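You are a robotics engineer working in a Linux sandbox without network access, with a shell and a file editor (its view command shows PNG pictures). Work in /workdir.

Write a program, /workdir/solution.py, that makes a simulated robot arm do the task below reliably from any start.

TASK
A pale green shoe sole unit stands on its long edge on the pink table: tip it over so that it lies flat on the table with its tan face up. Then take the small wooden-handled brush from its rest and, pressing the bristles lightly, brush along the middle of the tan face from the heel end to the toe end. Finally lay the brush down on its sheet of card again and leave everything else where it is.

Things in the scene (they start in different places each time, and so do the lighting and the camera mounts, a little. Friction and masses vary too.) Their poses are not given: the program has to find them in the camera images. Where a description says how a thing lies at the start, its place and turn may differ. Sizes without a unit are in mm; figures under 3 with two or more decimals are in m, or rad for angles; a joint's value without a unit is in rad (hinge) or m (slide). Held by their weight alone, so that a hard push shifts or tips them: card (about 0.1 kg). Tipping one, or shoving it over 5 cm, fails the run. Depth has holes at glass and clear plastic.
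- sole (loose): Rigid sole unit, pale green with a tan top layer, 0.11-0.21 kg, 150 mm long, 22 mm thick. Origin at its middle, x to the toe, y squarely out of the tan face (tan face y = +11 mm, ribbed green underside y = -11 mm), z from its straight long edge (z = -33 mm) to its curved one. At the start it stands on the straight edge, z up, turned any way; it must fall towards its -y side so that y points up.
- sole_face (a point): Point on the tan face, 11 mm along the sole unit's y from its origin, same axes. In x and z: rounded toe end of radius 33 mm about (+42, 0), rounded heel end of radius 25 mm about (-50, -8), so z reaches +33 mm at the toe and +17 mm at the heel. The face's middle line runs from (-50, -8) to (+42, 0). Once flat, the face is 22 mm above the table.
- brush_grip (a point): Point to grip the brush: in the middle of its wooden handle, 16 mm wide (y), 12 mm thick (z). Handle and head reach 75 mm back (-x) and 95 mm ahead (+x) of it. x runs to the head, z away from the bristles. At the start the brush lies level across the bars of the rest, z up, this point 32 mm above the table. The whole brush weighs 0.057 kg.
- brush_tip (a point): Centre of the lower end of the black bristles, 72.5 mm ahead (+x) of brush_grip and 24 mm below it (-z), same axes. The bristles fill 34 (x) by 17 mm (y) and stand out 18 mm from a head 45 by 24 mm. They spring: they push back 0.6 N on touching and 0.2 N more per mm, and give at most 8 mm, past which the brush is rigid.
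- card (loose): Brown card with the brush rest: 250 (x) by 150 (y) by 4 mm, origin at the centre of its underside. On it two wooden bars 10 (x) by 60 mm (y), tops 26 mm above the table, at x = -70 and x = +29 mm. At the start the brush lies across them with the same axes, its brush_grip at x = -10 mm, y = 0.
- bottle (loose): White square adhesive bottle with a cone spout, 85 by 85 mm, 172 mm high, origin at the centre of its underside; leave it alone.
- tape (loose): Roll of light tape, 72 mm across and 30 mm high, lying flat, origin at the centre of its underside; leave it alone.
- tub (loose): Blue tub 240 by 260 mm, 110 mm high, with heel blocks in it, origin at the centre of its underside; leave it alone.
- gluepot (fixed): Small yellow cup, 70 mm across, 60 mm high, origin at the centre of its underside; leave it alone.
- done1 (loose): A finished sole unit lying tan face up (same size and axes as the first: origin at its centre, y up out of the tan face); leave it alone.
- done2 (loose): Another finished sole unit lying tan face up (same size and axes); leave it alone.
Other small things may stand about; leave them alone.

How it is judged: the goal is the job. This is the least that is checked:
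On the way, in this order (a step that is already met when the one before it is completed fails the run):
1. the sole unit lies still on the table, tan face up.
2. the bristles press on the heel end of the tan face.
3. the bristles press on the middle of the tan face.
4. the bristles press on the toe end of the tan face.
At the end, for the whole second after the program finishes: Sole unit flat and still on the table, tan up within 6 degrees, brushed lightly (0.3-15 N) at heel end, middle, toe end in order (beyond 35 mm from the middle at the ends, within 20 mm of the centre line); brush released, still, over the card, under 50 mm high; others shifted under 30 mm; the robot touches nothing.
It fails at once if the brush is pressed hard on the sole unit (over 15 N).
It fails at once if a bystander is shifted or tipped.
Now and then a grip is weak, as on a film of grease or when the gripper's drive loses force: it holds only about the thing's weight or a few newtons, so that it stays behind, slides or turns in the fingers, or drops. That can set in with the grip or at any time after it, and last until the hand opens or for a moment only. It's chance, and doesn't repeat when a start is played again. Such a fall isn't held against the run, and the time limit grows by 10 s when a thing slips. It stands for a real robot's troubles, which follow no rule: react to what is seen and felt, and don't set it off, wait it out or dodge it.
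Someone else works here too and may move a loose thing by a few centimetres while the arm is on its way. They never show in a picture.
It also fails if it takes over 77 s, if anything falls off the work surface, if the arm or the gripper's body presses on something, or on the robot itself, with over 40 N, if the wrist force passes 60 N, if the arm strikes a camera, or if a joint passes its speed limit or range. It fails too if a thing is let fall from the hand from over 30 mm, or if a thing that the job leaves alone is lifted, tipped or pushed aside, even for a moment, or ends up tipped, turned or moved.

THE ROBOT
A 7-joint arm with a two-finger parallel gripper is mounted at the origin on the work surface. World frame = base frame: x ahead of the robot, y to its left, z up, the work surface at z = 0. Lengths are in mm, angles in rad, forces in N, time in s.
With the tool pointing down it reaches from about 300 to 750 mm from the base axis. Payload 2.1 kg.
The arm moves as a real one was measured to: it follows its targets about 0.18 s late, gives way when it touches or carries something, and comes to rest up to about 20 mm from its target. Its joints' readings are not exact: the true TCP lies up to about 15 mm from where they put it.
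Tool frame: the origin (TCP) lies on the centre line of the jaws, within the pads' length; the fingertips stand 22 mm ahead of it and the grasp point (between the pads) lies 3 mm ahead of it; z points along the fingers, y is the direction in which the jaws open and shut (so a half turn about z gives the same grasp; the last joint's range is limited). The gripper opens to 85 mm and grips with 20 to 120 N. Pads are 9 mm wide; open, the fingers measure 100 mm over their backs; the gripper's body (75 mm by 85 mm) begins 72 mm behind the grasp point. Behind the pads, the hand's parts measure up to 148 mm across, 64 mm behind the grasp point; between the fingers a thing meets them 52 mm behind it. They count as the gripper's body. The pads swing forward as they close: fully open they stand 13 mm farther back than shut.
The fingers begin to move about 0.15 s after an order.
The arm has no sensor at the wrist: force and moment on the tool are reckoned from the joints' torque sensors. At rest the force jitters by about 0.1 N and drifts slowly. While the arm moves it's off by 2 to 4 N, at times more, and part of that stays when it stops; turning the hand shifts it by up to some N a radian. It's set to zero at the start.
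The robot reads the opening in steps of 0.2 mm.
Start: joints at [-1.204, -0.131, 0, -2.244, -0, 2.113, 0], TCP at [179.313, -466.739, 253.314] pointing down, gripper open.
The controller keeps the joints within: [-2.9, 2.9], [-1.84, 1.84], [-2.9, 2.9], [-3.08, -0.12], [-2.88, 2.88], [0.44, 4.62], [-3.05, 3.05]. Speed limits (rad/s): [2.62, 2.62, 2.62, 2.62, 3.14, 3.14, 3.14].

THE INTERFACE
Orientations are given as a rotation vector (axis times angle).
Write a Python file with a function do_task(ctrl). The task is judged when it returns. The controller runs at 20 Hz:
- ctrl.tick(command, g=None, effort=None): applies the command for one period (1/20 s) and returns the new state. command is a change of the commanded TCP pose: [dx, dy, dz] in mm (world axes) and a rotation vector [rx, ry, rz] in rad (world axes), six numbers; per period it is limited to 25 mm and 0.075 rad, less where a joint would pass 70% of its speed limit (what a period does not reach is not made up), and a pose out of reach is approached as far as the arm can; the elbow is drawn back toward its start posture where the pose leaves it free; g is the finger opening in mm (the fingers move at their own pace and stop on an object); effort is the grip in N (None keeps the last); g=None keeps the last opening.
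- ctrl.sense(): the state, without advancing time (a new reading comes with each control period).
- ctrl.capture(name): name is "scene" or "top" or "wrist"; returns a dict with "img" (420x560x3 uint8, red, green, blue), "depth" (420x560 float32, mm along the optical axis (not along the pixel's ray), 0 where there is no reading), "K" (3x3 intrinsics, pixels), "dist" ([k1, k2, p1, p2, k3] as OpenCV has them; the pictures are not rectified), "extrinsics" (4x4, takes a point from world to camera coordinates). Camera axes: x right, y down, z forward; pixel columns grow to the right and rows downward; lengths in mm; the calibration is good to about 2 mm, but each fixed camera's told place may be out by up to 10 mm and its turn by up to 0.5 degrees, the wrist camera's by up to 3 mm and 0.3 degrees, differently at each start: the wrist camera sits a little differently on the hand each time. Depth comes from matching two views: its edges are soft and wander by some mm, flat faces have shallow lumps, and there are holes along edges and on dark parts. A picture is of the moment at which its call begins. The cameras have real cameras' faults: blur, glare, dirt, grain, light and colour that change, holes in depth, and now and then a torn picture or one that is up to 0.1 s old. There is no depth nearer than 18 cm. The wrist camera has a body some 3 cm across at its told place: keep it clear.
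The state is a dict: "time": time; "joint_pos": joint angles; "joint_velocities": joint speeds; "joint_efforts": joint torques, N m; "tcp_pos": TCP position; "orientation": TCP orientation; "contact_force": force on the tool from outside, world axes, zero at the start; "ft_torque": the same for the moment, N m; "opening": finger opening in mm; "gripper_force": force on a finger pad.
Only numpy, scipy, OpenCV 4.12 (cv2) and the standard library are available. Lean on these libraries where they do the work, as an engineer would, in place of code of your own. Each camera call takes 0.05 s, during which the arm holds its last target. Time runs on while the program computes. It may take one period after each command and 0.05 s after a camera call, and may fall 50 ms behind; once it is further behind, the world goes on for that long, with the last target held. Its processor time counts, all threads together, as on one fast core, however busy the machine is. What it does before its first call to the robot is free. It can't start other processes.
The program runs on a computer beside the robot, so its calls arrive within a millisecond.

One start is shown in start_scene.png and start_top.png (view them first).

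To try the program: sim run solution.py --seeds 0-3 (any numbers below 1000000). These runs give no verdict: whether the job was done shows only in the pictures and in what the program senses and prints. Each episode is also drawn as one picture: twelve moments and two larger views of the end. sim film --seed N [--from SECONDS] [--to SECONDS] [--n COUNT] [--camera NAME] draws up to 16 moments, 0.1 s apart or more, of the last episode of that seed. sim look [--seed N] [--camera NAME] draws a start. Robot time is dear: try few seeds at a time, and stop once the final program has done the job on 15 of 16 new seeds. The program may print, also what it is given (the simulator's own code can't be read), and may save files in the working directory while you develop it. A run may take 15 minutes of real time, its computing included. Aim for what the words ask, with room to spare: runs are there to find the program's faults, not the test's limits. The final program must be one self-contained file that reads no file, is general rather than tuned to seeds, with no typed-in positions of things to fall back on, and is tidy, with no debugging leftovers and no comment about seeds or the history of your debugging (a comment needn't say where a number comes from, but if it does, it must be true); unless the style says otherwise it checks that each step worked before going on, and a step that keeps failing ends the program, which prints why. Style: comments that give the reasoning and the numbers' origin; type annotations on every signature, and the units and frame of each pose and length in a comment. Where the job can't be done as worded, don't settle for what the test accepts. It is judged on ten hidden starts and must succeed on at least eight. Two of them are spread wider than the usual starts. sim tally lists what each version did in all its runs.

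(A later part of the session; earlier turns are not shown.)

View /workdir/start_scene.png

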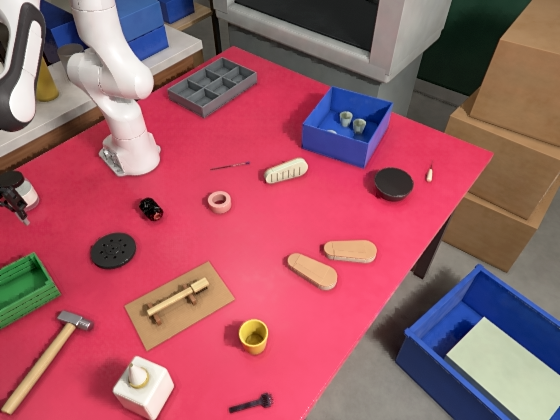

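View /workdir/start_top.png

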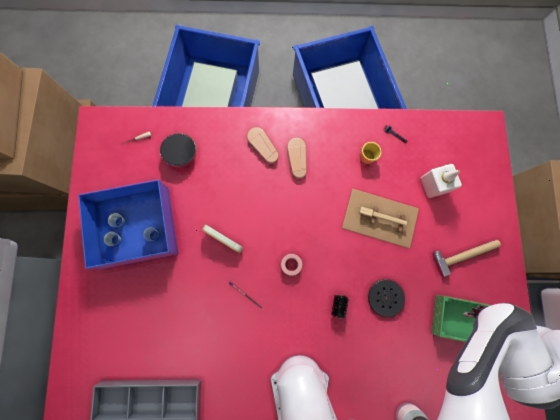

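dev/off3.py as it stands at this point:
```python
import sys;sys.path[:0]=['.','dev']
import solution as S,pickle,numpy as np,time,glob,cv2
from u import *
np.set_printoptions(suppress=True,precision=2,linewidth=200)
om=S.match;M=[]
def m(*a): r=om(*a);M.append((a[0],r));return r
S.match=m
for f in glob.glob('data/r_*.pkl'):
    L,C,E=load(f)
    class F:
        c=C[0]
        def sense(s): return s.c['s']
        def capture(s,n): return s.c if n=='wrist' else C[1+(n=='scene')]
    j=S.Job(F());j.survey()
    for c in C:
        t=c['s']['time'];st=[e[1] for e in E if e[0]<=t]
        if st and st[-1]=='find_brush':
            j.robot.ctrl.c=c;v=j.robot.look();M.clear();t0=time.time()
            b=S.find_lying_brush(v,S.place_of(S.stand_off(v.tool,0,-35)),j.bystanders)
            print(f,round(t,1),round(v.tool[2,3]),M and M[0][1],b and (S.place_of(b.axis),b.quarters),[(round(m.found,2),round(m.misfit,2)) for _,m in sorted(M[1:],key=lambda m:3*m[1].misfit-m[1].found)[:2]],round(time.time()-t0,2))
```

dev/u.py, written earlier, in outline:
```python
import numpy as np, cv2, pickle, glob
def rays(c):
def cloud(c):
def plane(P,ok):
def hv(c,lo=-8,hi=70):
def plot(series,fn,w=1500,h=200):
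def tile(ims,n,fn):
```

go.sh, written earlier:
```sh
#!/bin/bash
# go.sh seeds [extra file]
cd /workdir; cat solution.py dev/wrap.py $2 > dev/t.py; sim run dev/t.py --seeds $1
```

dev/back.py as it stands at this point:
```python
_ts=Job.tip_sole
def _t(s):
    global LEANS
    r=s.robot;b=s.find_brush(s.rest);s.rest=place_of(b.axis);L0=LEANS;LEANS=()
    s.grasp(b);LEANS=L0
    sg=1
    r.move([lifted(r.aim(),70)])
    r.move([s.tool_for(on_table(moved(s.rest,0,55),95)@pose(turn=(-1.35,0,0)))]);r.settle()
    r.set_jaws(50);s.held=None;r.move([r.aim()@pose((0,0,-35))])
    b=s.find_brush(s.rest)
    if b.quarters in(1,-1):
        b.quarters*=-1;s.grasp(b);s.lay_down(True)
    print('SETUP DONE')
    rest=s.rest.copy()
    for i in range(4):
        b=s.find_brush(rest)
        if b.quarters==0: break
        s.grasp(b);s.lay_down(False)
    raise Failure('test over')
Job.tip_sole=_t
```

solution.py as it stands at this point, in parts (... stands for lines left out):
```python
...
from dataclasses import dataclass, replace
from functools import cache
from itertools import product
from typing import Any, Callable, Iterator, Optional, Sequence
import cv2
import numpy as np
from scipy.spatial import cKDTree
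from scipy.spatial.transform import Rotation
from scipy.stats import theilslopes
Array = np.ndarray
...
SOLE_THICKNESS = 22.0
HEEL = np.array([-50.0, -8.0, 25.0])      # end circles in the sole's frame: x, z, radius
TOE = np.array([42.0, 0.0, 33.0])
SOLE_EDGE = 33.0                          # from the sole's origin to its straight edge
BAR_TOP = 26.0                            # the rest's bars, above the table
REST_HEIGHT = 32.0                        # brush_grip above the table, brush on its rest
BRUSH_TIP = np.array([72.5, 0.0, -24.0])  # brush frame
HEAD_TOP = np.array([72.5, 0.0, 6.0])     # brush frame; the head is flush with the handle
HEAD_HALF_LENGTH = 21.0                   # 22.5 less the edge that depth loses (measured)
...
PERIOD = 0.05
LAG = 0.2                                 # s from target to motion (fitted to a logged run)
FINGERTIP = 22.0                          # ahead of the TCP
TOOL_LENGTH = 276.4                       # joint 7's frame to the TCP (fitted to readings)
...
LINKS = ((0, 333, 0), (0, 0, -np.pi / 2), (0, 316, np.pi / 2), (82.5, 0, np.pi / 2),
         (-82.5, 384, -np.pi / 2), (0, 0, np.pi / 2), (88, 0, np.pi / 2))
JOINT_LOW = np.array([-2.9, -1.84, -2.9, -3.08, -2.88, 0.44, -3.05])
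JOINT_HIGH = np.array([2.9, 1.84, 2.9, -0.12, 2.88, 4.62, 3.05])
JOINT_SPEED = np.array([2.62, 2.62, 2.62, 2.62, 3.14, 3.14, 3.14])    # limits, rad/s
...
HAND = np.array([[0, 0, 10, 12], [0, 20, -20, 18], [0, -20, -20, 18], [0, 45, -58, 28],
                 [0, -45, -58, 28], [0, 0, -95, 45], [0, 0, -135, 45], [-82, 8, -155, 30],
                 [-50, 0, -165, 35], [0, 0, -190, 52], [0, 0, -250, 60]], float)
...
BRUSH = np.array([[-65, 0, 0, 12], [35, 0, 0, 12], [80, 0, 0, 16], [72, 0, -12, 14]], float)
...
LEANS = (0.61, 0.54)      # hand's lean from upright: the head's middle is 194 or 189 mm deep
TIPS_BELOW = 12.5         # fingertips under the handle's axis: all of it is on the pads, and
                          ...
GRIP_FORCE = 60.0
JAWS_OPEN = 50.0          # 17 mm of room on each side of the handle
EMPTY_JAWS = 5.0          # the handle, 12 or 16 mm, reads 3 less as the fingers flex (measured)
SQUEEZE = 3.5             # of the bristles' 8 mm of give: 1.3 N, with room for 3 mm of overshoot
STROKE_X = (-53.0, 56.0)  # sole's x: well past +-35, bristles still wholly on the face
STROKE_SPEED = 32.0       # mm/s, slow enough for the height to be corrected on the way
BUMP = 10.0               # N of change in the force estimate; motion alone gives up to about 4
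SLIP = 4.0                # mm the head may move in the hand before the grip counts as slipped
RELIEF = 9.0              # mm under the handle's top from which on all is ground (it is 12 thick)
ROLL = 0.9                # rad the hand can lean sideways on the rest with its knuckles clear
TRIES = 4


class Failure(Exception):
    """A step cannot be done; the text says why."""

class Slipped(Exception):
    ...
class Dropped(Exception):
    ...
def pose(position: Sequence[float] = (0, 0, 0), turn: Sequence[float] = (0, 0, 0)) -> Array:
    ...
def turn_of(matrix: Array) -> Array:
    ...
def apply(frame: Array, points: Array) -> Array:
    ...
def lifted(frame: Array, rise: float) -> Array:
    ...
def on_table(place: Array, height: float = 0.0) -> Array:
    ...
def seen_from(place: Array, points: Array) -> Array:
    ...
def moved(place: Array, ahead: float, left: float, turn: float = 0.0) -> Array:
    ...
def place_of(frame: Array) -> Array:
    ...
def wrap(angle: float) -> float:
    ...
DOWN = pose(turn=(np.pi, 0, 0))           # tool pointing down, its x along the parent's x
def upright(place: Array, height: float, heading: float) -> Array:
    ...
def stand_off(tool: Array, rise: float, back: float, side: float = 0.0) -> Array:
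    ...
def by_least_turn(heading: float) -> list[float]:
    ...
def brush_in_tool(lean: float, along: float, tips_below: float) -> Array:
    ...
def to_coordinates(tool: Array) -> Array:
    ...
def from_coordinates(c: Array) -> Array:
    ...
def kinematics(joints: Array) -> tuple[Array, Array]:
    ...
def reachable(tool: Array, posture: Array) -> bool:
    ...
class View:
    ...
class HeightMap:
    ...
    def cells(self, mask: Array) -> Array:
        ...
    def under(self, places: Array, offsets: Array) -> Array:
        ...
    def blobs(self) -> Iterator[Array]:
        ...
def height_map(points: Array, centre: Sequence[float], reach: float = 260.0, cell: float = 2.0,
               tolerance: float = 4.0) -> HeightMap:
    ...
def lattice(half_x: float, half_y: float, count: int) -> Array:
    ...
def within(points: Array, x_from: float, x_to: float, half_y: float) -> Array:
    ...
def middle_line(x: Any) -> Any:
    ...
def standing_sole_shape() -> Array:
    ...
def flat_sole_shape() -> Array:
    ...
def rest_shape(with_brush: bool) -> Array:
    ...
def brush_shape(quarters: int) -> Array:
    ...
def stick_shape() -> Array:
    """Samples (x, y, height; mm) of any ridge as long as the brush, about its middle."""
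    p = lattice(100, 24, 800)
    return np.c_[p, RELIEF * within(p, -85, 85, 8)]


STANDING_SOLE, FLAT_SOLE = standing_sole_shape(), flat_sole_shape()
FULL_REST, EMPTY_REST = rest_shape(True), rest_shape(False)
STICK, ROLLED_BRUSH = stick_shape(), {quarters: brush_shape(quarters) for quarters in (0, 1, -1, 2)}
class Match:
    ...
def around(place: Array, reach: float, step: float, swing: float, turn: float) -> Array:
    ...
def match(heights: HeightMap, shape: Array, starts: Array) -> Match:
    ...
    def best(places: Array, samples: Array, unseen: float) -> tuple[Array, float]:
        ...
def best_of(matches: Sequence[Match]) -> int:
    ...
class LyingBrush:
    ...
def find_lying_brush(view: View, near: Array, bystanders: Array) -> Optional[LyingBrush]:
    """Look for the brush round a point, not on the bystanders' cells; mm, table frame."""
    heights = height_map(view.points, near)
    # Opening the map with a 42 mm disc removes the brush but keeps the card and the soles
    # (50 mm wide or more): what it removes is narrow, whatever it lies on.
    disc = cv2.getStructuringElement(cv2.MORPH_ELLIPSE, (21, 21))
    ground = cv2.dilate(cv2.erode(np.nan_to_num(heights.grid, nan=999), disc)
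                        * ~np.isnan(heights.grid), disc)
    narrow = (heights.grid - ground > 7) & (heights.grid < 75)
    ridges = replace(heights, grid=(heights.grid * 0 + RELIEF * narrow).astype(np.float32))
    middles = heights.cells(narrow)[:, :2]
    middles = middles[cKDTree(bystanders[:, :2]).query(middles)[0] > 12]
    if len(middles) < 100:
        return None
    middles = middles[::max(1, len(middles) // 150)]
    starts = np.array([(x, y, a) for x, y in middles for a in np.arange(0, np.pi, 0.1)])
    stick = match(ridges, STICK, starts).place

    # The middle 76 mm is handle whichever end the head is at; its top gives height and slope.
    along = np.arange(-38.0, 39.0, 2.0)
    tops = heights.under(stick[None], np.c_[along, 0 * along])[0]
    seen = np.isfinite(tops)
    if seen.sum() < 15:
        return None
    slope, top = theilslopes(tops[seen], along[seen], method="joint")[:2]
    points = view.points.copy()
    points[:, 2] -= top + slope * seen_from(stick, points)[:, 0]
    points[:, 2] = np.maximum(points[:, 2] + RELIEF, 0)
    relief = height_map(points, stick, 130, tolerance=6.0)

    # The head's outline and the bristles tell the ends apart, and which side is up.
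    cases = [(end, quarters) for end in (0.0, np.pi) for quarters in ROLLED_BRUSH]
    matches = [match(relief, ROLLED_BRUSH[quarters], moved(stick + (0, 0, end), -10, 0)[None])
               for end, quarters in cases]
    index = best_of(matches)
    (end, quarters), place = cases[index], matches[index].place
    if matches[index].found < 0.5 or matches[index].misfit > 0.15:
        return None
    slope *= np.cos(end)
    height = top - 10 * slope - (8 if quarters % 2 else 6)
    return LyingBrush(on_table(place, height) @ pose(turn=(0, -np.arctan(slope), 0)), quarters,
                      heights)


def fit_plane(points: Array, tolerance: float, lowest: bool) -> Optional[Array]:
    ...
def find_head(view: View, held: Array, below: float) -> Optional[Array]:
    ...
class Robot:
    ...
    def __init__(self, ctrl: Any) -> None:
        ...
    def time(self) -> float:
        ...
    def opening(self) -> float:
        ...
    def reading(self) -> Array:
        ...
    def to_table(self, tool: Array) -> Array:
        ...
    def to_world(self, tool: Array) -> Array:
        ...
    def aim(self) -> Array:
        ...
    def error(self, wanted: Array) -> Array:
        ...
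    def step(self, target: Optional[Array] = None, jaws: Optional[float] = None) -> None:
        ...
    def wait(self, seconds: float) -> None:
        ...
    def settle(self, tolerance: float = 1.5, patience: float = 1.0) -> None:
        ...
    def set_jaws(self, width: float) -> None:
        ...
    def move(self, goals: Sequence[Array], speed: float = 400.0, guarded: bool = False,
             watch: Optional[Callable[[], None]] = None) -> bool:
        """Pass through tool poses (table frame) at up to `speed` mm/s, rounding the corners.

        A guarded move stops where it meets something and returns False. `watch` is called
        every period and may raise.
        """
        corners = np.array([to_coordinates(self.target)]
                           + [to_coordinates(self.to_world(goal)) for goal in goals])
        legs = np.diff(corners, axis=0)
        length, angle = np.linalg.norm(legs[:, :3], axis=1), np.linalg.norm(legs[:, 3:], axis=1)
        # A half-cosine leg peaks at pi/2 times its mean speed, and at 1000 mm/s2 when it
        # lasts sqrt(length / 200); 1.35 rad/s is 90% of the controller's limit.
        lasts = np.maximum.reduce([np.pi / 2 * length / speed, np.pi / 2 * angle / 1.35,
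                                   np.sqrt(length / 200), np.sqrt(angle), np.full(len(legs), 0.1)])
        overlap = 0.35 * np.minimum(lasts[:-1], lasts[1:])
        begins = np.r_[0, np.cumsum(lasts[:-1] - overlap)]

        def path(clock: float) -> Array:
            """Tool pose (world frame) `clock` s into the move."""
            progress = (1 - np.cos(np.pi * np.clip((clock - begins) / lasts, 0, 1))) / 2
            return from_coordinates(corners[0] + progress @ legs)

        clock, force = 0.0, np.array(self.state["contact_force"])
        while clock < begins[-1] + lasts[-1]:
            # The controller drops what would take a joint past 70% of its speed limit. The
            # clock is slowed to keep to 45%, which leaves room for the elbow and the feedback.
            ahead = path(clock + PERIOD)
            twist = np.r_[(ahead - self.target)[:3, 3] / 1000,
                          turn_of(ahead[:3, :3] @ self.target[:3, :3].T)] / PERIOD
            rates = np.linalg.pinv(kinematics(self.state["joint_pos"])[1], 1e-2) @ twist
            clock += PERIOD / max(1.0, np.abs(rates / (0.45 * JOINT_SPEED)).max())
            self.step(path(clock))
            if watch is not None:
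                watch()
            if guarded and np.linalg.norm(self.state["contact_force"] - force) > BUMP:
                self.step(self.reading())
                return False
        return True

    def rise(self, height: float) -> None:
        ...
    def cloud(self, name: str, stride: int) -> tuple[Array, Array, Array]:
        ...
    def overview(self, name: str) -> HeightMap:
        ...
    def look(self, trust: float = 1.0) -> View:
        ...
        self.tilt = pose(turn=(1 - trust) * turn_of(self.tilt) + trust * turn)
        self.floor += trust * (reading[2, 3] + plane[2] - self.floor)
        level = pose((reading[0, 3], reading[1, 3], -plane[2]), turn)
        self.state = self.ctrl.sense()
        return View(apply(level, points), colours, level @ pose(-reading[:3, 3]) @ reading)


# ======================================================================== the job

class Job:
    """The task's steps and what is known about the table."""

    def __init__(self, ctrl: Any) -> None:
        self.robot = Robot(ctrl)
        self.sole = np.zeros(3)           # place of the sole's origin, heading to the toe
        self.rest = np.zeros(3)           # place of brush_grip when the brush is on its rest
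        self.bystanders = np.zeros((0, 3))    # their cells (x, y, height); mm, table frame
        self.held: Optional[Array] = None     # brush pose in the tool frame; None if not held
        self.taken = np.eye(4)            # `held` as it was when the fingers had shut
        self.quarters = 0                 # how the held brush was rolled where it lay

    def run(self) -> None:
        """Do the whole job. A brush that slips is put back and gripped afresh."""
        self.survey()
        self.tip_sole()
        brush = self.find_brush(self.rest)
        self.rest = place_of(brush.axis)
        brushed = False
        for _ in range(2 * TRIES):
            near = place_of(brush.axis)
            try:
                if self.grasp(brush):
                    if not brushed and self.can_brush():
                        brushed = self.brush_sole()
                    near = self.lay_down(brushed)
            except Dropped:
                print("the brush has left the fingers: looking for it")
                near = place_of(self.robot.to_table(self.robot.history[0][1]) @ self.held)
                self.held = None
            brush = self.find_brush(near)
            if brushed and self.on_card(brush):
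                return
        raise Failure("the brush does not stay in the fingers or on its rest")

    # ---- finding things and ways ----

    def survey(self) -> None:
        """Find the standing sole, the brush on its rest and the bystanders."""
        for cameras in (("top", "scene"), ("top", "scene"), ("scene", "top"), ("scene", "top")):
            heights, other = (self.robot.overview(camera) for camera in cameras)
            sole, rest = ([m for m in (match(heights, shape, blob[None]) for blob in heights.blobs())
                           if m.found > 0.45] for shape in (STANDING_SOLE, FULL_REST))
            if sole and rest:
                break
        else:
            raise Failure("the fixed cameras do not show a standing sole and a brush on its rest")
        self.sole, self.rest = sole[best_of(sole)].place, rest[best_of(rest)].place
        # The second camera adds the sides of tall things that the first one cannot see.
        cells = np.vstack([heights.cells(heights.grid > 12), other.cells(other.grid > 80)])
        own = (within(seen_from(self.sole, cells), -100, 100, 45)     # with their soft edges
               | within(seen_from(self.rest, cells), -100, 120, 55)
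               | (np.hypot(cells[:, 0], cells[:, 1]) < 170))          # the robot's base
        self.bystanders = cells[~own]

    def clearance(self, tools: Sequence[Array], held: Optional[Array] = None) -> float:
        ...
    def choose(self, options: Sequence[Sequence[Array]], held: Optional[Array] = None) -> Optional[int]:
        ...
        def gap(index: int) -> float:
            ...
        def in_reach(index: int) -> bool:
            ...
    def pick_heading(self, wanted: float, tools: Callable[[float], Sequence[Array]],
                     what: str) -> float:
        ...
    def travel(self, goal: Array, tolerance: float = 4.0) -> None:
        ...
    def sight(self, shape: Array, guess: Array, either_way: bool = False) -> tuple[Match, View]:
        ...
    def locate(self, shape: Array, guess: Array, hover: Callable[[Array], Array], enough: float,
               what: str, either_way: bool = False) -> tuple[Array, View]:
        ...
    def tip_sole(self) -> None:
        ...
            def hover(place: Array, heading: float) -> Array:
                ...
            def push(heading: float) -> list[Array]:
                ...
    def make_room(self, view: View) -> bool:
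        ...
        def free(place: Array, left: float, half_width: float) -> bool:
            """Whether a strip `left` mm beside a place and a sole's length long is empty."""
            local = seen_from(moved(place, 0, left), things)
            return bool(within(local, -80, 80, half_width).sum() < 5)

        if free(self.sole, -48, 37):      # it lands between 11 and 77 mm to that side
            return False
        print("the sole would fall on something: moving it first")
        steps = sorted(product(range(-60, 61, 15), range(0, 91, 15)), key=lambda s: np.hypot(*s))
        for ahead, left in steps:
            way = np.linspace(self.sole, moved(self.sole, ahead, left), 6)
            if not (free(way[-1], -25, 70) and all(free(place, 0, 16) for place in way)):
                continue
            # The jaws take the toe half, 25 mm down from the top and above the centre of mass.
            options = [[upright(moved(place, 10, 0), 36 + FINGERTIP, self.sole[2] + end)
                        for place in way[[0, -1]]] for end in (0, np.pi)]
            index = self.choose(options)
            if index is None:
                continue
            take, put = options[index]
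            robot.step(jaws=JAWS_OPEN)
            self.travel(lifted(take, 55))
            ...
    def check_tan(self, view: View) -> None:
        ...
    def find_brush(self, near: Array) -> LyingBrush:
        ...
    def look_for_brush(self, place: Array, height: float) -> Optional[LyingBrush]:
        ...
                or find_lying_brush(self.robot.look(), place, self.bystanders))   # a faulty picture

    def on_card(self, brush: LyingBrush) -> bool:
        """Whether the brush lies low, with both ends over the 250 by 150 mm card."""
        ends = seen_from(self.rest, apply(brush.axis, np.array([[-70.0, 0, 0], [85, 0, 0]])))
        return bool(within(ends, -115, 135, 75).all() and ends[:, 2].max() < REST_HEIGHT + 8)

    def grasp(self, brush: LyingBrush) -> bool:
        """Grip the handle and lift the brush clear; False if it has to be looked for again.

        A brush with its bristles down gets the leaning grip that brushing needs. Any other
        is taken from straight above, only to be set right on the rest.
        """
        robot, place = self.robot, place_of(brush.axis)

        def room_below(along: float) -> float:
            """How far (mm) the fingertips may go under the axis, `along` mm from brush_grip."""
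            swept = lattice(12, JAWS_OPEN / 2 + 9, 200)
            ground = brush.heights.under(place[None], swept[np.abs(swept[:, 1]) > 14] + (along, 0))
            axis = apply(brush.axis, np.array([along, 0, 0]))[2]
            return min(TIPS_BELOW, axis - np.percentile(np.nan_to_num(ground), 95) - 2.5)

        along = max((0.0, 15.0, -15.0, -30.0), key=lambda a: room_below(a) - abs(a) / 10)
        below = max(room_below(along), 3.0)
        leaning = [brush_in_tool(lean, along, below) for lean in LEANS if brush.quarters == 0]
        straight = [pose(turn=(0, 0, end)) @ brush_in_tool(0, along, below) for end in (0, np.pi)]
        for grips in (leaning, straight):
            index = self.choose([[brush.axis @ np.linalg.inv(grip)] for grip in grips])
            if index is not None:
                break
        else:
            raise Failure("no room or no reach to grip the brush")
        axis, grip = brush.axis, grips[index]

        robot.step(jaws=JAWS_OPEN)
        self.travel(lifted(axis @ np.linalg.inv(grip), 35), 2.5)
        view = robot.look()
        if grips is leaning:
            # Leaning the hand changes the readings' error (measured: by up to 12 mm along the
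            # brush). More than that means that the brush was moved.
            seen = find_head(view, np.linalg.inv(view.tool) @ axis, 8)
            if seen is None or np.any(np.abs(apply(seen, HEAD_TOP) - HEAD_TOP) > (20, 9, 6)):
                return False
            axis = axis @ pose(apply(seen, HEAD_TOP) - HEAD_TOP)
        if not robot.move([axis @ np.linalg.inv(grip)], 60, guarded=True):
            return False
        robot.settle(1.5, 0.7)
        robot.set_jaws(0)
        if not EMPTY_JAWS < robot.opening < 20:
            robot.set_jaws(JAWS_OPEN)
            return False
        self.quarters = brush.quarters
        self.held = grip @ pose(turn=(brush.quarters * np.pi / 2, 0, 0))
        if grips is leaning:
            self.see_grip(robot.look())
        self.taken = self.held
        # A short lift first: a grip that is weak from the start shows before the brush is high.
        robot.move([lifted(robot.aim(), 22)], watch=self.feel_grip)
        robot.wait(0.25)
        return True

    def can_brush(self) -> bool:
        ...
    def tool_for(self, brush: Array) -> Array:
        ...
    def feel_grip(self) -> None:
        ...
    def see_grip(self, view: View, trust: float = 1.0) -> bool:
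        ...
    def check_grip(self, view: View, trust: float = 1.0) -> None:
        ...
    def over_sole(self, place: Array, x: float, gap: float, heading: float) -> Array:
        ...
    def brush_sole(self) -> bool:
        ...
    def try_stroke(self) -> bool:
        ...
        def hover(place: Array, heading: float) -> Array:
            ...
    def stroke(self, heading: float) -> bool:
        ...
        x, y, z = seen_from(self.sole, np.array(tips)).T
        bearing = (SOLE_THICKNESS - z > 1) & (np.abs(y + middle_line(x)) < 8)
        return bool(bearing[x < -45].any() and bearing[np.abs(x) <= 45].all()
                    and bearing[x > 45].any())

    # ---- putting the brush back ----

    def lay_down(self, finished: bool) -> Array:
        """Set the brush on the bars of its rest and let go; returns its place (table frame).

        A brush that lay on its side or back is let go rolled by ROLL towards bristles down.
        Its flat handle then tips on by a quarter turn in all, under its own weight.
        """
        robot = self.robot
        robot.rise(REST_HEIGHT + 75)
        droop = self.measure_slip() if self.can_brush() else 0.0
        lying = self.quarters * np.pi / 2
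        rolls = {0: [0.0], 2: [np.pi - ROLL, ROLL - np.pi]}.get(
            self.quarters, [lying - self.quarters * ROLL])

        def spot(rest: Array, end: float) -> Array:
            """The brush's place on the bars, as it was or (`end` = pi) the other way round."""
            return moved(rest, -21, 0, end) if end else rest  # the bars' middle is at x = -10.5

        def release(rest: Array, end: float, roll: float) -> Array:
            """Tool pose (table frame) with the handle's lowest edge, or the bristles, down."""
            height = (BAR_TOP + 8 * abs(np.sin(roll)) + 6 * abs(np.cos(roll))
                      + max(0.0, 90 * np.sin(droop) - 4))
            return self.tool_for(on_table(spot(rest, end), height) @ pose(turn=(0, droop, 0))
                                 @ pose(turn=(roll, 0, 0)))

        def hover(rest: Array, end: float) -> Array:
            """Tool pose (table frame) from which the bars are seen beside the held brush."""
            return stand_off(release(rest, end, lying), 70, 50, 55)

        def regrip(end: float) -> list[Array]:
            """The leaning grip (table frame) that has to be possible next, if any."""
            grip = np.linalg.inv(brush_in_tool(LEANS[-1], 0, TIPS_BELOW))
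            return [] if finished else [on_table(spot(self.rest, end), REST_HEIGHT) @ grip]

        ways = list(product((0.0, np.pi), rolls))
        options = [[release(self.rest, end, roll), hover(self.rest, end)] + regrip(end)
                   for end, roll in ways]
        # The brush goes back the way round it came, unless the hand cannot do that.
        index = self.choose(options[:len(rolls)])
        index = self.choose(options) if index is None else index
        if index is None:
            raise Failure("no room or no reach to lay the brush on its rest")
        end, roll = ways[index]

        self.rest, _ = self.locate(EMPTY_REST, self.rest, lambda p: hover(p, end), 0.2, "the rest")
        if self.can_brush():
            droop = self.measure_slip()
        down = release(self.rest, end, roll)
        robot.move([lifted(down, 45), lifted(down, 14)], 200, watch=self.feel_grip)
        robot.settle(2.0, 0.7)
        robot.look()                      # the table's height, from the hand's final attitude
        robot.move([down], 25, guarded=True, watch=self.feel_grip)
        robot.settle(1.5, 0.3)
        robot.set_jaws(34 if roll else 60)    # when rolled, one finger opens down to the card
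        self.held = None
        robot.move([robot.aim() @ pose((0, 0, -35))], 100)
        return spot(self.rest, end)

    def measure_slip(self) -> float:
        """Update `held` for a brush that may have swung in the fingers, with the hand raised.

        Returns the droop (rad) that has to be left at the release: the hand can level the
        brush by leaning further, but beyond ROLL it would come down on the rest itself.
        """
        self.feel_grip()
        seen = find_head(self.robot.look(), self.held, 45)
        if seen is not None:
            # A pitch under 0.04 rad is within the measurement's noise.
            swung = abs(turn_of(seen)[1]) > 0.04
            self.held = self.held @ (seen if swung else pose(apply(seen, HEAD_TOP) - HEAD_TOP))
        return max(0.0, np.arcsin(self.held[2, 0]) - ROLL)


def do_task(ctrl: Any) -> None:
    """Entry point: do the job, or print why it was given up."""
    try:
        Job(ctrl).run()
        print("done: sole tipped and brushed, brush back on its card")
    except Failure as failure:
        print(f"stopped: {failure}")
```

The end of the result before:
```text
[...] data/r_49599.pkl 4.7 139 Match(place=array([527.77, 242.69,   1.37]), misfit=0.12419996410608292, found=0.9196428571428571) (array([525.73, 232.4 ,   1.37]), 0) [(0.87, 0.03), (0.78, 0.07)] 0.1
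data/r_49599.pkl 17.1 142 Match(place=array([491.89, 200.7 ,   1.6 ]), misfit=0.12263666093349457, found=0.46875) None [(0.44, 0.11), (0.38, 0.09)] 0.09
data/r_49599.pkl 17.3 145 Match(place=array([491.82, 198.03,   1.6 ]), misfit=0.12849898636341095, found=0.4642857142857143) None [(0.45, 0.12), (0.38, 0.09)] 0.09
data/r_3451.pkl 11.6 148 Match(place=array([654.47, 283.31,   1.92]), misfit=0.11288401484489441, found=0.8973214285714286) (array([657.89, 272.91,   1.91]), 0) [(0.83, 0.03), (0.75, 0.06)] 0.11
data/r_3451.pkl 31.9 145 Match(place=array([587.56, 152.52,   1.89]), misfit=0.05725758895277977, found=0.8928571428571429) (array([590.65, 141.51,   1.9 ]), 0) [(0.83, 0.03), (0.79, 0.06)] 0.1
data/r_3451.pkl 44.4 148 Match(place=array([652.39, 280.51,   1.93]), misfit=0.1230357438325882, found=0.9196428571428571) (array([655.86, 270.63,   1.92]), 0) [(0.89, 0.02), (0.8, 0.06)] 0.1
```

```bash
cd /workdir; python3 - <<'E'
s=open('solution.py').read()
def rep(a,b):
    global s
    assert s.count(a)==1,(s.count(a),a)
    s=s.replace(a,b)
rep('''    p = lattice(100, 24, 800)
    return np.c_[p, RELIEF * within(p, -85, 85, 8)]''','''    p = lattice(100, 22, 1400)
    p = p[np.abs(np.abs(p[:, 1]) - 9) > 5]    # from 4 to 14 mm out it depends on how the brush lies
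    return np.c_[p, RELIEF * within(p, -82, 82, 4)]''')
rep('''    matches = [match(relief, ROLLED_BRUSH[quarters], moved(stick + (0, 0, end), -10, 0)[None])
               for end, quarters in cases]
''','''    slid = np.array([moved(stick, ahead, 0) for ahead in range(-60, 61, 6)])
    matches = [match(relief, ROLLED_BRUSH[quarters], slid + (0, 0, end)) for end, quarters in cases]
''')
rep("relief = height_map(points, stick, 130,","relief = height_map(points, stick, 170,")
rep("matches[index].found < 0.5 or","matches[index].found < 0.6 or")
rep('''    slope *= np.cos(end)
    height = top - 10 * slope - (8 if quarters % 2 else 6)
    return LyingBrush(on_table(place, height) @ pose(turn=(0, -np.arctan(slope), 0)), quarters,
                      heights)
''','''    height = top + slope * seen_from(stick, place)[0] - (8 if quarters % 2 else 6)
    axis = on_table(place, height) @ pose(turn=(0, -np.arctan(slope) * np.cos(end), 0))
    return LyingBrush(axis, quarters, heights)
''')
open('solution.py','w').write(s)
E
python3 dev/off3.py | cut -c1-230 | sed 's/place=array//; s/\(misfit=0\...\)[0-9]*/\1/; s/\(found=0\...\)[0-9]*/\1/' | grep -E "49599|30094|29911"
sed -i 's/pose(turn=(-1.35,0,0))/pose(turn=(1.25,0,0))/; s/moved(s.rest,0,55),95/moved(s.rest,0,55),90/' dev/back.py; dev/go.sh 6 dev/back.py
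```

```text
data/r_29911.pkl 11.7 152 Match(([527.99, 299.96,   1.24]), misfit=0.06, found=0.99) (array([526.15, 292.59,   1.26]), 0) [(0.85, 0.03), (0.78, 0.06)] 0.1
data/r_29911.pkl 32.5 151 Match(([468.24, -23.97,   1.14]), misfit=0.10, found=0.13) None [] 0.04
data/r_29911.pkl 32.6 150 Match(([467.94, -24.14,   1.2 ]), misfit=0.10, found=0.12) None [] 0.04
data/r_29911.pkl 34.0 281 Match(([461.94, -73.76,   1.36]), misfit=0.03, found=0.46) None [(0.4, 0.04), (0.36, 0.06)] 0.11
data/r_29911.pkl 34.2 280 Match(([461.25, -75.31,   1.33]), misfit=0.03, found=0.44) None [(0.35, 0.04), (0.37, 0.05)] 0.1
data/r_29911.pkl 35.7 279 Match(([456.75, -81.29,   1.39]), misfit=0.00, found=0.98) (array([457.04, -86.08,   1.4 ]), 0) [(0.68, 0.03), (0.67, 0.06)] 0.1
data/r_29911.pkl 37.2 150 Match(([457.67, -79.39,   1.36]), misfit=0.00, found=0.99) (array([455.65, -92.62,   1.39]), 0) [(0.88, 0.03), (0.83, 0.09)] 0.11
data/r_29911.pkl 44.1 146 Match(([470.08, -86.82,   1.48]), misfit=0.00, found=1.0) (array([468.99, -98.77,   1.48]), 0) [(0.87, 0.03), (0.79, 0.08)] 0.1
data/r_29911.pkl 57.8 149 Match(([526.69, 300.83,   1.28]), misfit=0.06, found=0.99) (array([522.97, 288.58,   1.29]), 0) [(0.86, 0.03), (0.76, 0.06)] 0.1
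data/r_30094.pkl 10.6 150 Match(([481.39, 242.23,   1.84]), misfit=0.07, found=0.99) (array([485.02, 232.15,   1.85]), 0) [(0.84, 0.03), (0.75, 0.06)] 0.11
data/r_30094.pkl 20.4 148 Match(([466.07, -82.79,   1.67]), misfit=0.05, found=0.89) (array([465.2 , -92.74,   1.73]), -1) [(0.84, 0.06), (0.65, 0.14)] 0.11
data/r_30094.pkl 21.7 152 Match(([461.59, -80.46,   1.73]), misfit=0.06, found=1.0) (array([462.94, -92.32,   1.72]), -1) [(0.85, 0.07), (0.68, 0.15)] 0.09
data/r_30094.pkl 35.4 134 Match(([489.38, 245.09,   1.77]), misfit=0.06, found=0.99) (array([490.2 , 235.82,   1.78]), 0) [(0.86, 0.02), (0.79, 0.06)] 0.11
data/r_30094.pkl 58.6 149 Match(([477.24, 243.04,   1.81]), misfit=0.06, found=0.98) (array([480.69, 235.72,   1.84]), 0) [(0.85, 0.03), (0.78, 0.07)] 0.11
data/r_49599.pkl 4.7 139 Match(([528.77, 240.69,   1.39]), misfit=0.07, found=1.0) (array([524.66, 226.79,   1.37]), 0) [(0.86, 0.03), (0.79, 0.06)] 0.1
data/r_49599.pkl 17.1 142 Match(([493.39, 247.2 ,   1.48]), misfit=0.07, found=0.77) (array([493.36, 237.24,   1.6 ]), -1) [(0.88, 0.04), (0.66, 0.12)] 0.1
data/r_49599.pkl 17.3 145 Match(([492.82, 243.53,   1.5 ]), misfit=0.07, found=0.77) (array([492.89, 236.55,   1.61]), -1) [(0.87, 0.03), (0.67, 0.11)] 0.1
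seed 6: ran (16.2 s, 0.5 s of it while the program computed)
  peaks (forces smoothed over 0.04 s; joint_speed as a share of its limit): {'wrist_N': 6.22, 'joint_speed': 0.53}
  printed:
      0.5 survey [ 526.46 -161.22    2.5 ] [512.14 226.56   1.36]
      0.5 tip_sole
      0.5 find_brush
      4.9    brush (array([525.89, 231.69,   1.36]), 32.3, -0.0, 0) [(0.88, 0.03), (0.79, 0.07), (0.79, 0.09)]
      4.9 grasp
     13.2 find_brush
    stopped: the arm does not follow its targets
    max trim [20.7   8.87 11.29  0.08  0.06  0.05]
     14.9 squeeze []
    data/r_49599.pkl
seed 6 drawn, picture: /workdir/pics/film_22_6.png
1 run
```

```bash
cd /workdir; sed -i 's/moved(s.rest,0,55),90/moved(s.rest,0,165),80/; s/pose(turn=(1.25,0,0))/pose(turn=(1.2,0,0))/; s/    b=s.find_brush(s.rest)$/    b=s.find_brush(moved(s.rest,0,165))/' dev/back.py; cat dev/back.py | sed -n 7,12p; dev/go.sh 6 dev/back.py
```

```text
    r.move([lifted(r.aim(),70)])
    r.move([s.tool_for(on_table(moved(s.rest,0,165),80)@pose(turn=(1.2,0,0)))]);r.settle()
    r.set_jaws(50);s.held=None;r.move([r.aim()@pose((0,0,-35))])
    b=s.find_brush(moved(s.rest,0,165))
    if b.quarters in(1,-1):
        b.quarters*=-1;s.grasp(b);s.lay_down(True)
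seed 6: ran (47.45 s, 1.0 s of it while the program computed)
  peaks (forces smoothed over 0.04 s; joint_speed as a share of its limit): {'wrist_N': 4.43, 'joint_speed': 0.61}
  printed:
      0.5 survey [ 526.46 -161.22    2.5 ] [512.14 226.56   1.36]
      0.5 tip_sole
      0.5 find_brush
      4.9    brush (array([525.57, 229.84,   1.37]), 32.3, -0.0, 0) [(0.88, 0.03), (0.79, 0.06), (0.74, 0.09)]
      4.9 grasp
     13.0 find_brush
     15.8    brush (array([337.9 , 278.75,   0.76]), 10.5, 0.03, 1) [(0.82, 0.04), (0.63, 0.13), (0.59, 0.12)]
     15.8 grasp
     15.8    choose 1 of 2 100
     21.8 lay_down
     24.1    EMPTY_REST [523.57 226.34   1.37] mis 0.04 found 0.88 floor 10.9
    SETUP DONE
     28.8 find_brush
     33.9    brush (array([527.53, 233.54,   1.32]), 32.4, -0.0, 2) [(0.77, 0.04), (0.64, 0.07), (0.6, 0.09)]
     33.9 grasp
     38.0 lay_down
     38.5    choose 1 of 2 100
     39.9    EMPTY_REST [525.57 231.84   1.38] mis 0.04 found 0.89 floor 9.3
     44.7 find_brush
    stopped: the arm does not follow its targets
    max trim [26.67 11.72 13.45  0.06  0.04  0.07]
     46.1 squeeze []
    data/r_49599.pkl
seed 6 drawn, picture: /workdir/pics/film_23_6.png
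1 run
```

```bash
cd /workdir; python3 - <<'E'
import sys;sys.path[:0]=['.','dev']
from u import *
import solution as S
np.set_printoptions(suppress=True,precision=2,linewidth=200)
L,C,E=load('data/r_49599.pkl')
for l in L[::3]:
    if l['time']>39.8: print(round(l['time'],2),l['joint_pos'],l['tcp_pos'].round(),S.to_coordinates(l['tg']),l['trim'][:3].round(),l['contact_force'].round())
E
```

View /workdir/pics/film_23_6.png

```text
39.96 [ 0.4   0.03 -0.01 -2.43 -0.02  2.49  2.18] [456. 185. 124.] [461.34 189.25 120.91   0.01   0.01  -1.77] [15.  4.  6.] [ 2. -2.  0.]
40.11 [ 0.4   0.04 -0.01 -2.43  0.    2.49  2.16] [456. 187. 122.] [469.51 193.95 118.09  -0.09   0.01  -1.77] [16.  5.  5.] [ 1. -2.  1.]
40.26 [ 0.39  0.08 -0.01 -2.36  0.07  2.39  2.1 ] [456. 192. 121.] [482.01 201.14 113.76  -0.25   0.01  -1.77] [17.  5.  5.] [-1. -1. -0.]
40.41 [ 0.36  0.18 -0.01 -2.19  0.14  2.2   2.04] [464. 197. 123.] [494.12 208.11 109.57  -0.4    0.01  -1.77] [18.  6.  4.] [-1. -2.  1.]
40.56 [ 0.32  0.33 -0.01 -1.98  0.2   1.99  1.99] [481. 203. 121.] [505.34 214.56 105.69  -0.54   0.01  -1.77] [19.  7.  3.] [-0. -2. -0.]
40.71 [ 0.29  0.5   0.01 -1.76  0.23  1.8   1.97] [495. 210. 112.] [515.53 220.42 102.16  -0.66   0.01  -1.77] [21.  8.  2.] [ 0. -2. -2.]
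40.86 [ 0.25  0.67  0.03 -1.54  0.26  1.6   1.96] [499. 217. 100.] [524.58 225.62  99.03  -0.77   0.01  -1.76] [22.  9.  1.] [-0. -1. -1.]
41.01 [ 0.22  0.84  0.05 -1.33  0.28  1.41  1.96] [492. 221.  83.] [531.66 229.69  95.29  -0.86   0.01  -1.76] [23. 10.  2.] [-0. -0. -2.]
41.16 [ 0.2   1.01  0.07 -1.14  0.3   1.27  1.98] [489. 225.  63.] [532.87 230.39  80.08  -0.87   0.01  -1.76] [25. 11.  3.] [-3. -3. -5.]
41.31 [ 0.19  1.12  0.09 -0.95  0.3   1.24  1.98] [520. 234.  54.] [532.87 230.39  66.03  -0.87   0.01  -1.76] [26. 12.  4.] [-2. -1. -4.]
41.46 [ 0.19  1.14  0.09 -0.87  0.3   1.23  1.99] [540. 237.  63.] [532.87 230.39  65.16  -0.87   0.01  -1.76] [26. 10.  6.] [-1. -1. -2.]
41.61 [ 0.19  1.15  0.09 -0.83  0.3   1.2   2.01] [542. 236.  70.] [532.87 230.39  65.16  -0.87   0.01  -1.76] [24.  8.  6.] [-2.  0. -2.]
41.76 [ 0.19  1.17  0.1  -0.82  0.29  1.19  2.02] [540. 235.  67.] [532.87 230.39  65.16  -0.87   0.01  -1.76] [22.  5.  4.] [-1.  0. -2.]
41.91 [ 0.19  1.17  0.1  -0.82  0.28  1.19  2.02] [537. 233.  61.] [532.87 230.39  65.16  -0.87   0.01  -1.76] [20.  4.  4.] [-2. -1. -3.]
42.06 [ 0.18  1.18  0.11 -0.82  0.28  1.19  2.02] [537. 232.  61.] [532.87 230.39  65.16  -0.87   0.01  -1.76] [18.  3.  6.] [-1. -0. -2.]
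42.21 [ 0.18  1.17  0.11 -0.83  0.28  1.2   2.02] [536. 231.  62.] [532.87 230.39  65.16  -0.87   0.01  -1.76] [16.  2.  8.] [-2. -1. -3.]
42.41 [ 0.18  1.15  0.12 -0.86  0.27  1.21  2.02] [536. 231.  65.] [532.87 230.39  64.32  -0.87   0.01  -1.76] [15.  2.  8.] [-1. -1. -3.]
42.56 [ 0.18  1.14  0.12 -0.88  0.27  1.22  2.02] [535. 231.  65.] [532.87 230.39  61.98  -0.87   0.01  -1.76] [13.  1.  8.] [ 0. -1. -4.]
42.71 [ 0.17  1.13  0.12 -0.9   0.26  1.23  2.02] [534. 231.  62.] [532.87 230.39  58.61  -0.87   0.01  -1.76] [13.  1.  8.] [-1. -1. -2.]
42.86 [ 0.17  1.13  0.12 -0.91  0.26  1.25  2.02] [533. 231.  58.] [532.87 230.39  54.89  -0.86   0.01  -1.76] [13.  1.  8.] [-1. -1. -1.]
43.01 [ 0.17  1.12  0.13 -0.93  0.26  1.27  2.02] [533. 231.  54.] [532.87 230.39  51.58  -0.86   0.01  -1.76] [13.  1.  8.] [-1. -1. -1.]
43.16 [ 0.17  1.12  0.13 -0.94  0.25  1.28  2.02] [533. 231.  52.] [532.87 230.39  49.37  -0.85   0.02  -1.76] [13.  0.  8.] [-1. -0. -1.]
43.31 [ 0.17  1.11  0.13 -0.95  0.25  1.29  2.02] [533. 231.  50.] [532.87 230.39  48.68  -0.85   0.02  -1.76] [13.  0.  8.] [-1. -2. -1.]
43.46 [ 0.16  1.11  0.14 -0.96  0.25  1.29  2.02] [532. 231.  49.] [532.87 230.39  48.68  -0.85   0.02  -1.76] [13. -0.  8.] [-0. -2. -1.]
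43.61 [ 0.16  1.11  0.14 -0.96  0.24  1.3   2.02] [532. 231.  49.] [532.87 230.39  48.68  -0.85   0.02  -1.76] [13. -1.  8.] [-1. -1. -2.]
43.76 [ 0.16  1.11  0.14 -0.96  0.24  1.3   2.02] [532. 231.  49.] [532.87 230.39  48.68  -0.85   0.02  -1.76] [13. -1.  8.] [-1. -0. -1.]
43.91 [ 0.16  1.11  0.15 -0.96  0.24  1.3   2.01] [533. 231.  49.] [532.87 230.39  48.68  -0.85   0.02  -1.76] [13. -1.  8.] [-1. -0. -1.]
44.06 [ 0.16  1.11  0.15 -0.96  0.24  1.3   2.01] [533. 231.  49.] [532.87 230.39  48.68  -0.85   0.02  -1.76] [14. -1.  8.] [-1. -1. -2.]
44.21 [ 0.16  1.11  0.15 -0.96  0.24  1.3   2.01] [533. 230.  49.] [535.01 229.97  50.4   -0.85   0.02  -1.76] [14. -1.  7.] [-1. -1. -2.]
44.36 [ 0.16  1.11  0.15 -0.96  0.24  1.3   2.01] [533. 230.  49.] [544.41 228.1   58.01  -0.85   0.02  -1.76] [14. -1.  7.] [-2. -1. -3.]
44.51 [ 0.16  1.12  0.15 -0.93  0.23  1.27  2.01] [537. 228.  56.] [555.13 225.98  66.69  -0.85   0.02  -1.76] [14. -1.  7.] [-4. -1. -3.]
44.66 [ 0.16  1.17  0.15 -0.79  0.23  1.18  2.01] [546. 225.  73.] [559.77 225.06  70.43  -0.85   0.02  -1.76] [16. -1.  7.] [-2. -1. -1.]
44.81 [ 0.16  1.25  0.17 -0.64  0.21  1.11  2.02] [553. 223.  76.] [559.77 225.06  75.15  -0.85   0.02  -1.76] [18. -1.  5.] [-3. -0. -0.]
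44.96 [ 0.16  1.28  0.17 -0.59  0.21  1.1   2.04] [558. 224.  72.] [559.77 225.06  93.48  -0.85   0.02  -1.76] [19. -0.  4.] [-1. -2. -0.]
45.11 [ 0.14  1.3   0.24 -0.54  0.16  1.07  2.06] [557. 224.  80.] [559.77 225.06 106.43  -0.85   0.02  -1.76] [19. -0.  5.] [-1. -1. -3.]
45.26 [ 0.13  1.3   0.28 -0.51  0.14  1.04  2.09] [559. 227.  95.] [558.8  224.32 107.89  -0.83   0.02  -1.76] [20. -0.  7.] [-1. -2. -2.]
45.41 [ 0.14  1.31  0.28 -0.45  0.14  1.    2.1 ] [561. 224. 107.] [553.97 220.63 113.48  -0.73   0.02  -1.76] [20. -1.  9.] [-1. -0. -3.]
45.56 [ 0.15  1.37  0.28 -0.31  0.12  0.96  2.1 ] [569. 221. 114.] [546.   214.53 122.72  -0.57   0.01  -1.76] [19. -0.  9.] [-2. -2. -2.]
45.71 [ 0.19  1.39  0.25 -0.22  0.1   0.99  2.1 ] [589. 222. 118.] [544.98 213.75 123.9   -0.55   0.01  -1.76] [17. -1.  9.] [-2. -1. -2.]
45.86 [ 0.21  1.39  0.22 -0.18  0.08  1.    2.1 ] [599. 228. 127.] [543.61 212.7  125.49  -0.52   0.01  -1.76] [15. -3. 10.] [-1. -1. -3.]
46.01 [ 0.22  1.39  0.21 -0.16  0.08  1.02  2.1 ] [608. 229. 130.] [542.05 211.51 127.3   -0.48   0.01  -1.76] [13. -5.  8.] [-2. -1. -0.]
```

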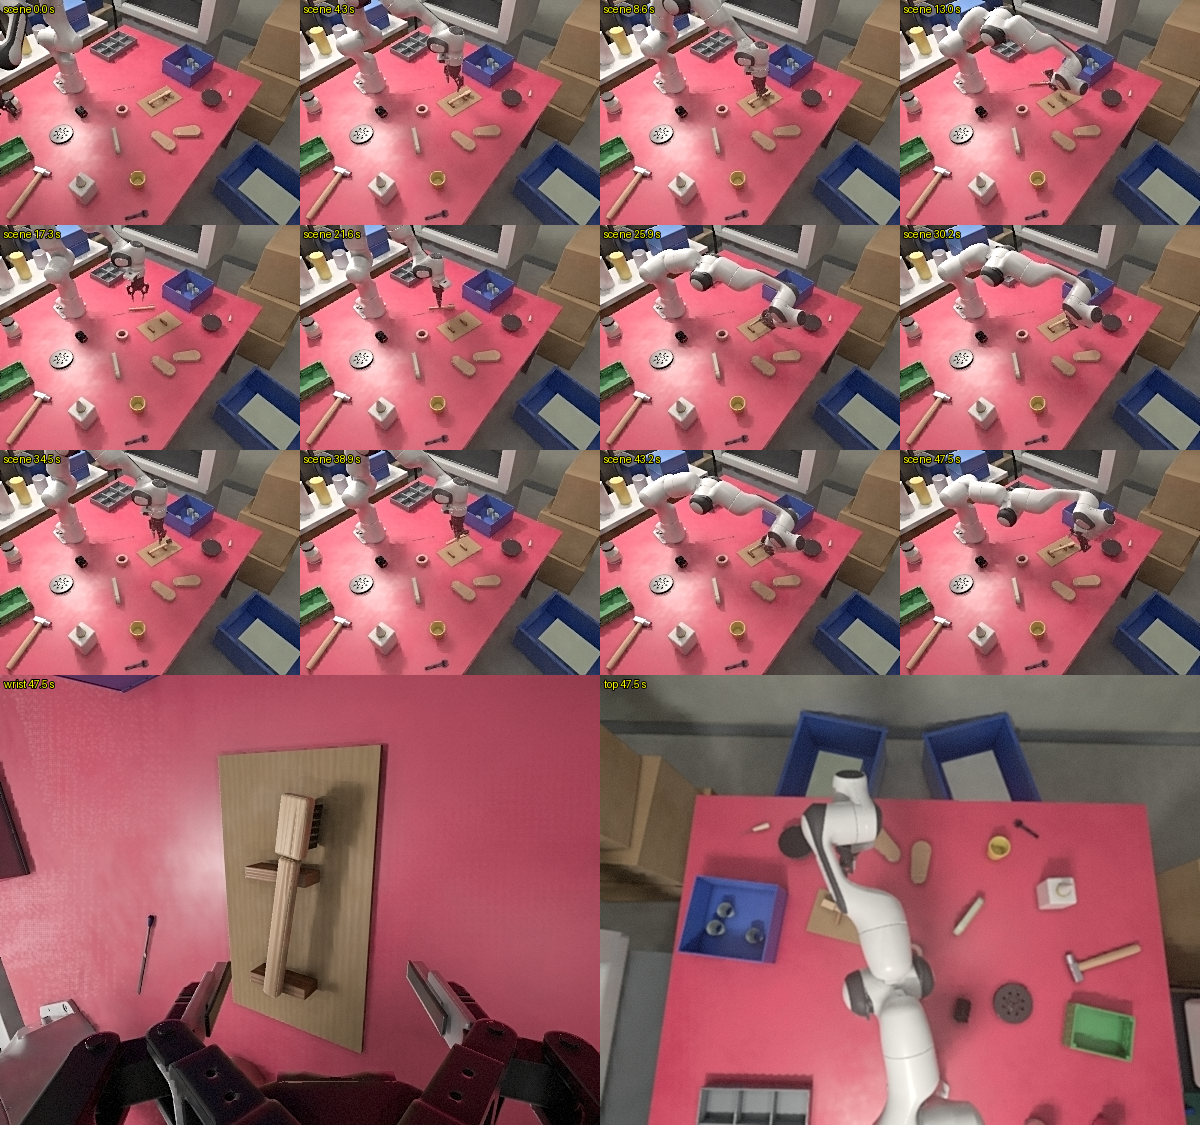

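```bash
cd /workdir; python3 - <<'E'
s=open('solution.py').read()
def rep(a,b):
    global s
    assert s.count(a)==1,(s.count(a),a)
    s=s.replace(a,b)
rep('''        length, angle = np.linalg.norm(legs[:, :3], axis=1), np.linalg.norm(legs[:, 3:], axis=1)
''','''        length = np.linalg.norm(legs[:, :3], axis=1)
        # Leaning swings the whole arm about the TCP, so it is given more time than turning.
        angle = np.linalg.norm(legs[:, 3:] * (1.7, 1.7, 1), axis=1)
''')
a=s.index("    def lay_down(");b=s.index("    def measure_slip(")
s=s[:a]+'''    def lay_down(self, finished: bool) -> Array:
        """Set the brush on the bars of its rest and let go; returns its place (table frame)."""
        robot = self.robot
        robot.rise(REST_HEIGHT + 75)
        self.measure_slip()
        ways = landings(self.quarters, finished)
        options = [way.poses(self.rest, self.held) for way in ways]
        # The first way is the brush's own way round: it is left only if it cannot be done.
        index = 0 if self.choose(options[:1]) is not None else self.choose(options)
        if index is None:
            raise Failure("no room or no reach to lay the brush on its rest")
        way = ways[index]

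        self.rest, _ = self.locate(EMPTY_REST, self.rest, lambda p: way.poses(p, self.held)[0],
                                   0.2, "the rest")
        self.measure_slip()
        _, above, down, away = way.poses(self.rest, self.held)[:4]
        robot.move([above, lifted(down, 14)], 200, watch=self.feel_grip)
        robot.settle(2.0, 0.7)
        robot.look()                      # the table's height, from the hand's final attitude
        robot.move([down], 25, guarded=True, watch=self.feel_grip)
        robot.settle(1.5, 0.3)
        robot.set_jaws(34 if way.roll else 60)    # when rolled, one finger opens down to the card
        self.held = None
        robot.move([away], 100)
        robot.move([above])
        return way.spot(self.rest)

    def measure_slip(self) -> None:
        """Update `held` for a brush that may have swung in the fingers; the hand is raised."""
        self.feel_grip()
        seen = find_head(self.robot.look(), self.held, 45) if self.can_brush() else None
        if seen is not None:
            swung = abs(turn_of(seen)[1]) > 0.04      # less is within the pitch's noise
            self.held = self.held @ (seen if swung else pose(apply(seen, HEAD_TOP) - HEAD_TOP))


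'''+s[s.index("def do_task("):]
rep('''# ======================================================================== the job
''','''# ======================================================================== the job

@dataclass
class Landing:
    """One way to set the held brush on the bars of its rest."""
    lying: float      # rad the brush is rolled about its x while the hand is level
    roll: float       # rad it is rolled at the release
    reverse: bool     # whether its head points the other way than at the start
    regrip: bool      # whether it has to be taken up again for brushing

    def spot(self, rest: Array) -> Array:
        """The brush's place on a rest (table frame); the bars' middle is at its x = -10.5 mm."""
        return moved(rest, -21, 0, np.pi) if self.reverse else rest

    def poses(self, rest: Array, held: Array) -> list[Array]:
        """Tool poses (table frame): viewing, above, release, backed off and any new grip.

        A brush that has swung head down in the fingers (`held`, tool frame) is levelled by
        leaning the hand further, up to MOST_LEAN. What droop is left, it lands with.
        """
        droop = max(0.0, np.arcsin(held[2, 0]) - MOST_LEAN)

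        def resting(roll: float) -> Array:
            """Tool pose (table frame) with the handle's lowest edge, or the bristles, down."""
            height = (BAR_TOP + 8 * abs(np.sin(roll)) + 6 * abs(np.cos(roll))
                      + max(0.0, 90 * np.sin(droop) - 4))
            return (on_table(self.spot(rest), height) @ pose(turn=(0, droop, 0))
                    @ pose(turn=(roll, 0, 0)) @ np.linalg.inv(held))

        down = resting(self.roll)
        away = down @ pose((0, 0, -30))
        poses = [stand_off(resting(self.lying), 70, 50, 55), lifted(down, 45), down, away]
        if self.regrip:
            grip = brush_in_tool(LEANS[-1], 0, TIPS_BELOW)
            poses.append(on_table(self.spot(rest), REST_HEIGHT) @ np.linalg.inv(grip))
        return poses


def landings(quarters: int, finished: bool) -> list[Landing]:
    """Ways to lay down a brush that lay rolled by some quarter turns, the preferred first.

    One that lay on its side or back is let go rolled by MOST_LEAN towards bristles down: its
    flat handle then tips on under its own weight. After the brushing, it may stay as it lay.
    """
    lying = quarters * np.pi / 2
    rolls = [lying - side * MOST_LEAN for side in {0: [0], 1: [1], -1: [-1], 2: [1, -1]}[quarters]]
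    if finished and quarters:
        rolls.append(lying)
    return [Landing(lying, roll, reverse, not finished)
            for roll in rolls for reverse in (False, True)]

''')
rep("ROLL = 0.9                # rad the hand can lean sideways on the rest with its knuckles clear","MOST_LEAN = 0.9           # rad the hand can lean over the rest with its knuckles clear of it")
a=s.index("        leaning = [brush_in_tool(");b=s.index("        robot.step(jaws=JAWS_OPEN)\n        self.travel(lifted(axis")
s=s[:a]+'''        axis, rolled = brush.axis, pose(turn=(brush.quarters * np.pi / 2, 0, 0))
        grips = [brush_in_tool(lean, along, below) for lean in LEANS if brush.quarters == 0]
        index = self.choose([[axis @ np.linalg.inv(grip)] for grip in grips])
        leaning = index is not None
        if not leaning:
            # Of the two straight grips, it has to be one that can also be laid down.
            grips, ways = zip(*product(
                [pose(turn=(0, 0, end)) @ brush_in_tool(0, along, below) for end in (0, np.pi)],
                landings(brush.quarters, finished)))
            index = self.choose([[axis @ np.linalg.inv(grip)] + way.poses(self.rest, grip @ rolled)
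                                 for grip, way in zip(grips, ways)])
        if index is None:
            raise Failure("no room or no reach to grip the brush")
        grip = grips[index]

'''+s[b:]
s=s.replace("if grips is leaning:","if leaning:")
rep("grip @ pose(turn=(brush.quarters * np.pi / 2, 0, 0))","grip @ rolled")
rep("def grasp(self, brush: LyingBrush)","def grasp(self, brush: LyingBrush, finished: bool)")
rep("if self.grasp(brush):","if self.grasp(brush, brushed):")
rep('''        robot.move([away], 100)
        robot.move([above])
''','''        robot.move([away], 100)
        if way.roll != way.lying:         # a rolled hand is near the end of its reach: level it
            robot.move([above, view])
''')
rep("_, above, down, away = way","view, above, down, away = way")
open('solution.py','w').write(s)
E
sed -i 's/s.grasp(b)/s.grasp(b,False)/g' dev/back.py; dev/go.sh 6 dev/back.py
```

```text
seed 6: stopped at 4.88 s: the program stopped with an error, or used up its computing time (4.88 s, 0.47 s of it while the program computed)
  peaks (forces smoothed over 0.04 s; joint_speed as a share of its limit): {'wrist_N': 1.34, 'joint_speed': 0.37}
  printed:
    Traceback (most recent call last):
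      File "/workdir/dev/t.py", line 1312, in do_task
        try: _do(W())
             ~~~^^^^^
      File "/workdir/dev/t.py", line 1262, in do_task
        Job(ctrl).run()
        ~~~~~~~~~~~~~^^
      File "/workdir/dev/t.py", line 782, in run
        self.tip_sole()
        ~~~~~~~~~~~~~^^
      File "/workdir/dev/t.py", line 1285, in w
        r=g(*a,**k)
      File "/workdir/dev/t.py", line 1326, in _t
        s.grasp(b,False);LEANS=L0
        ~~~~~~~^^^^^^^^^
      File "/workdir/dev/t.py", line 1285, in w
        r=g(*a,**k)
      File "/workdir/dev/t.py", line 1075, in grasp
        index = self.choose([[axis @ np.linalg.inv(grip)] + way.poses(self.rest, grip @ rolled)
                                                            ~~~~~~~~~^^^^^^^^^^^^^^^^^^^^^^^^^^
      File "/workdir/dev/t.py", line 748, in poses
        grip = brush_in_tool(LEANS[-1], 0, TIPS_BELOW)
                             ~~~~~^^^^
    IndexError: tuple index out of range
      0.5 survey [ 526.46 -161.22    2.5 ] [512.14 226.56   1.36]
      0.5 tip_sole
      0.5 find_brush
      4.9    brush (array([525.57, 229.34,   1.36]), 32.4, -0.0, 0) [(0.88, 0.03), (0.79, 0.07), (0.8, 0.09)]
      4.9 grasp
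    max trim [4.13 4.9  5.64 0.03 0.01 0.01]
      4.9 squeeze []
    data/r_49599.pkl
seed 6 drawn, picture: /workdir/pics/film_24_6.png
1 run
```

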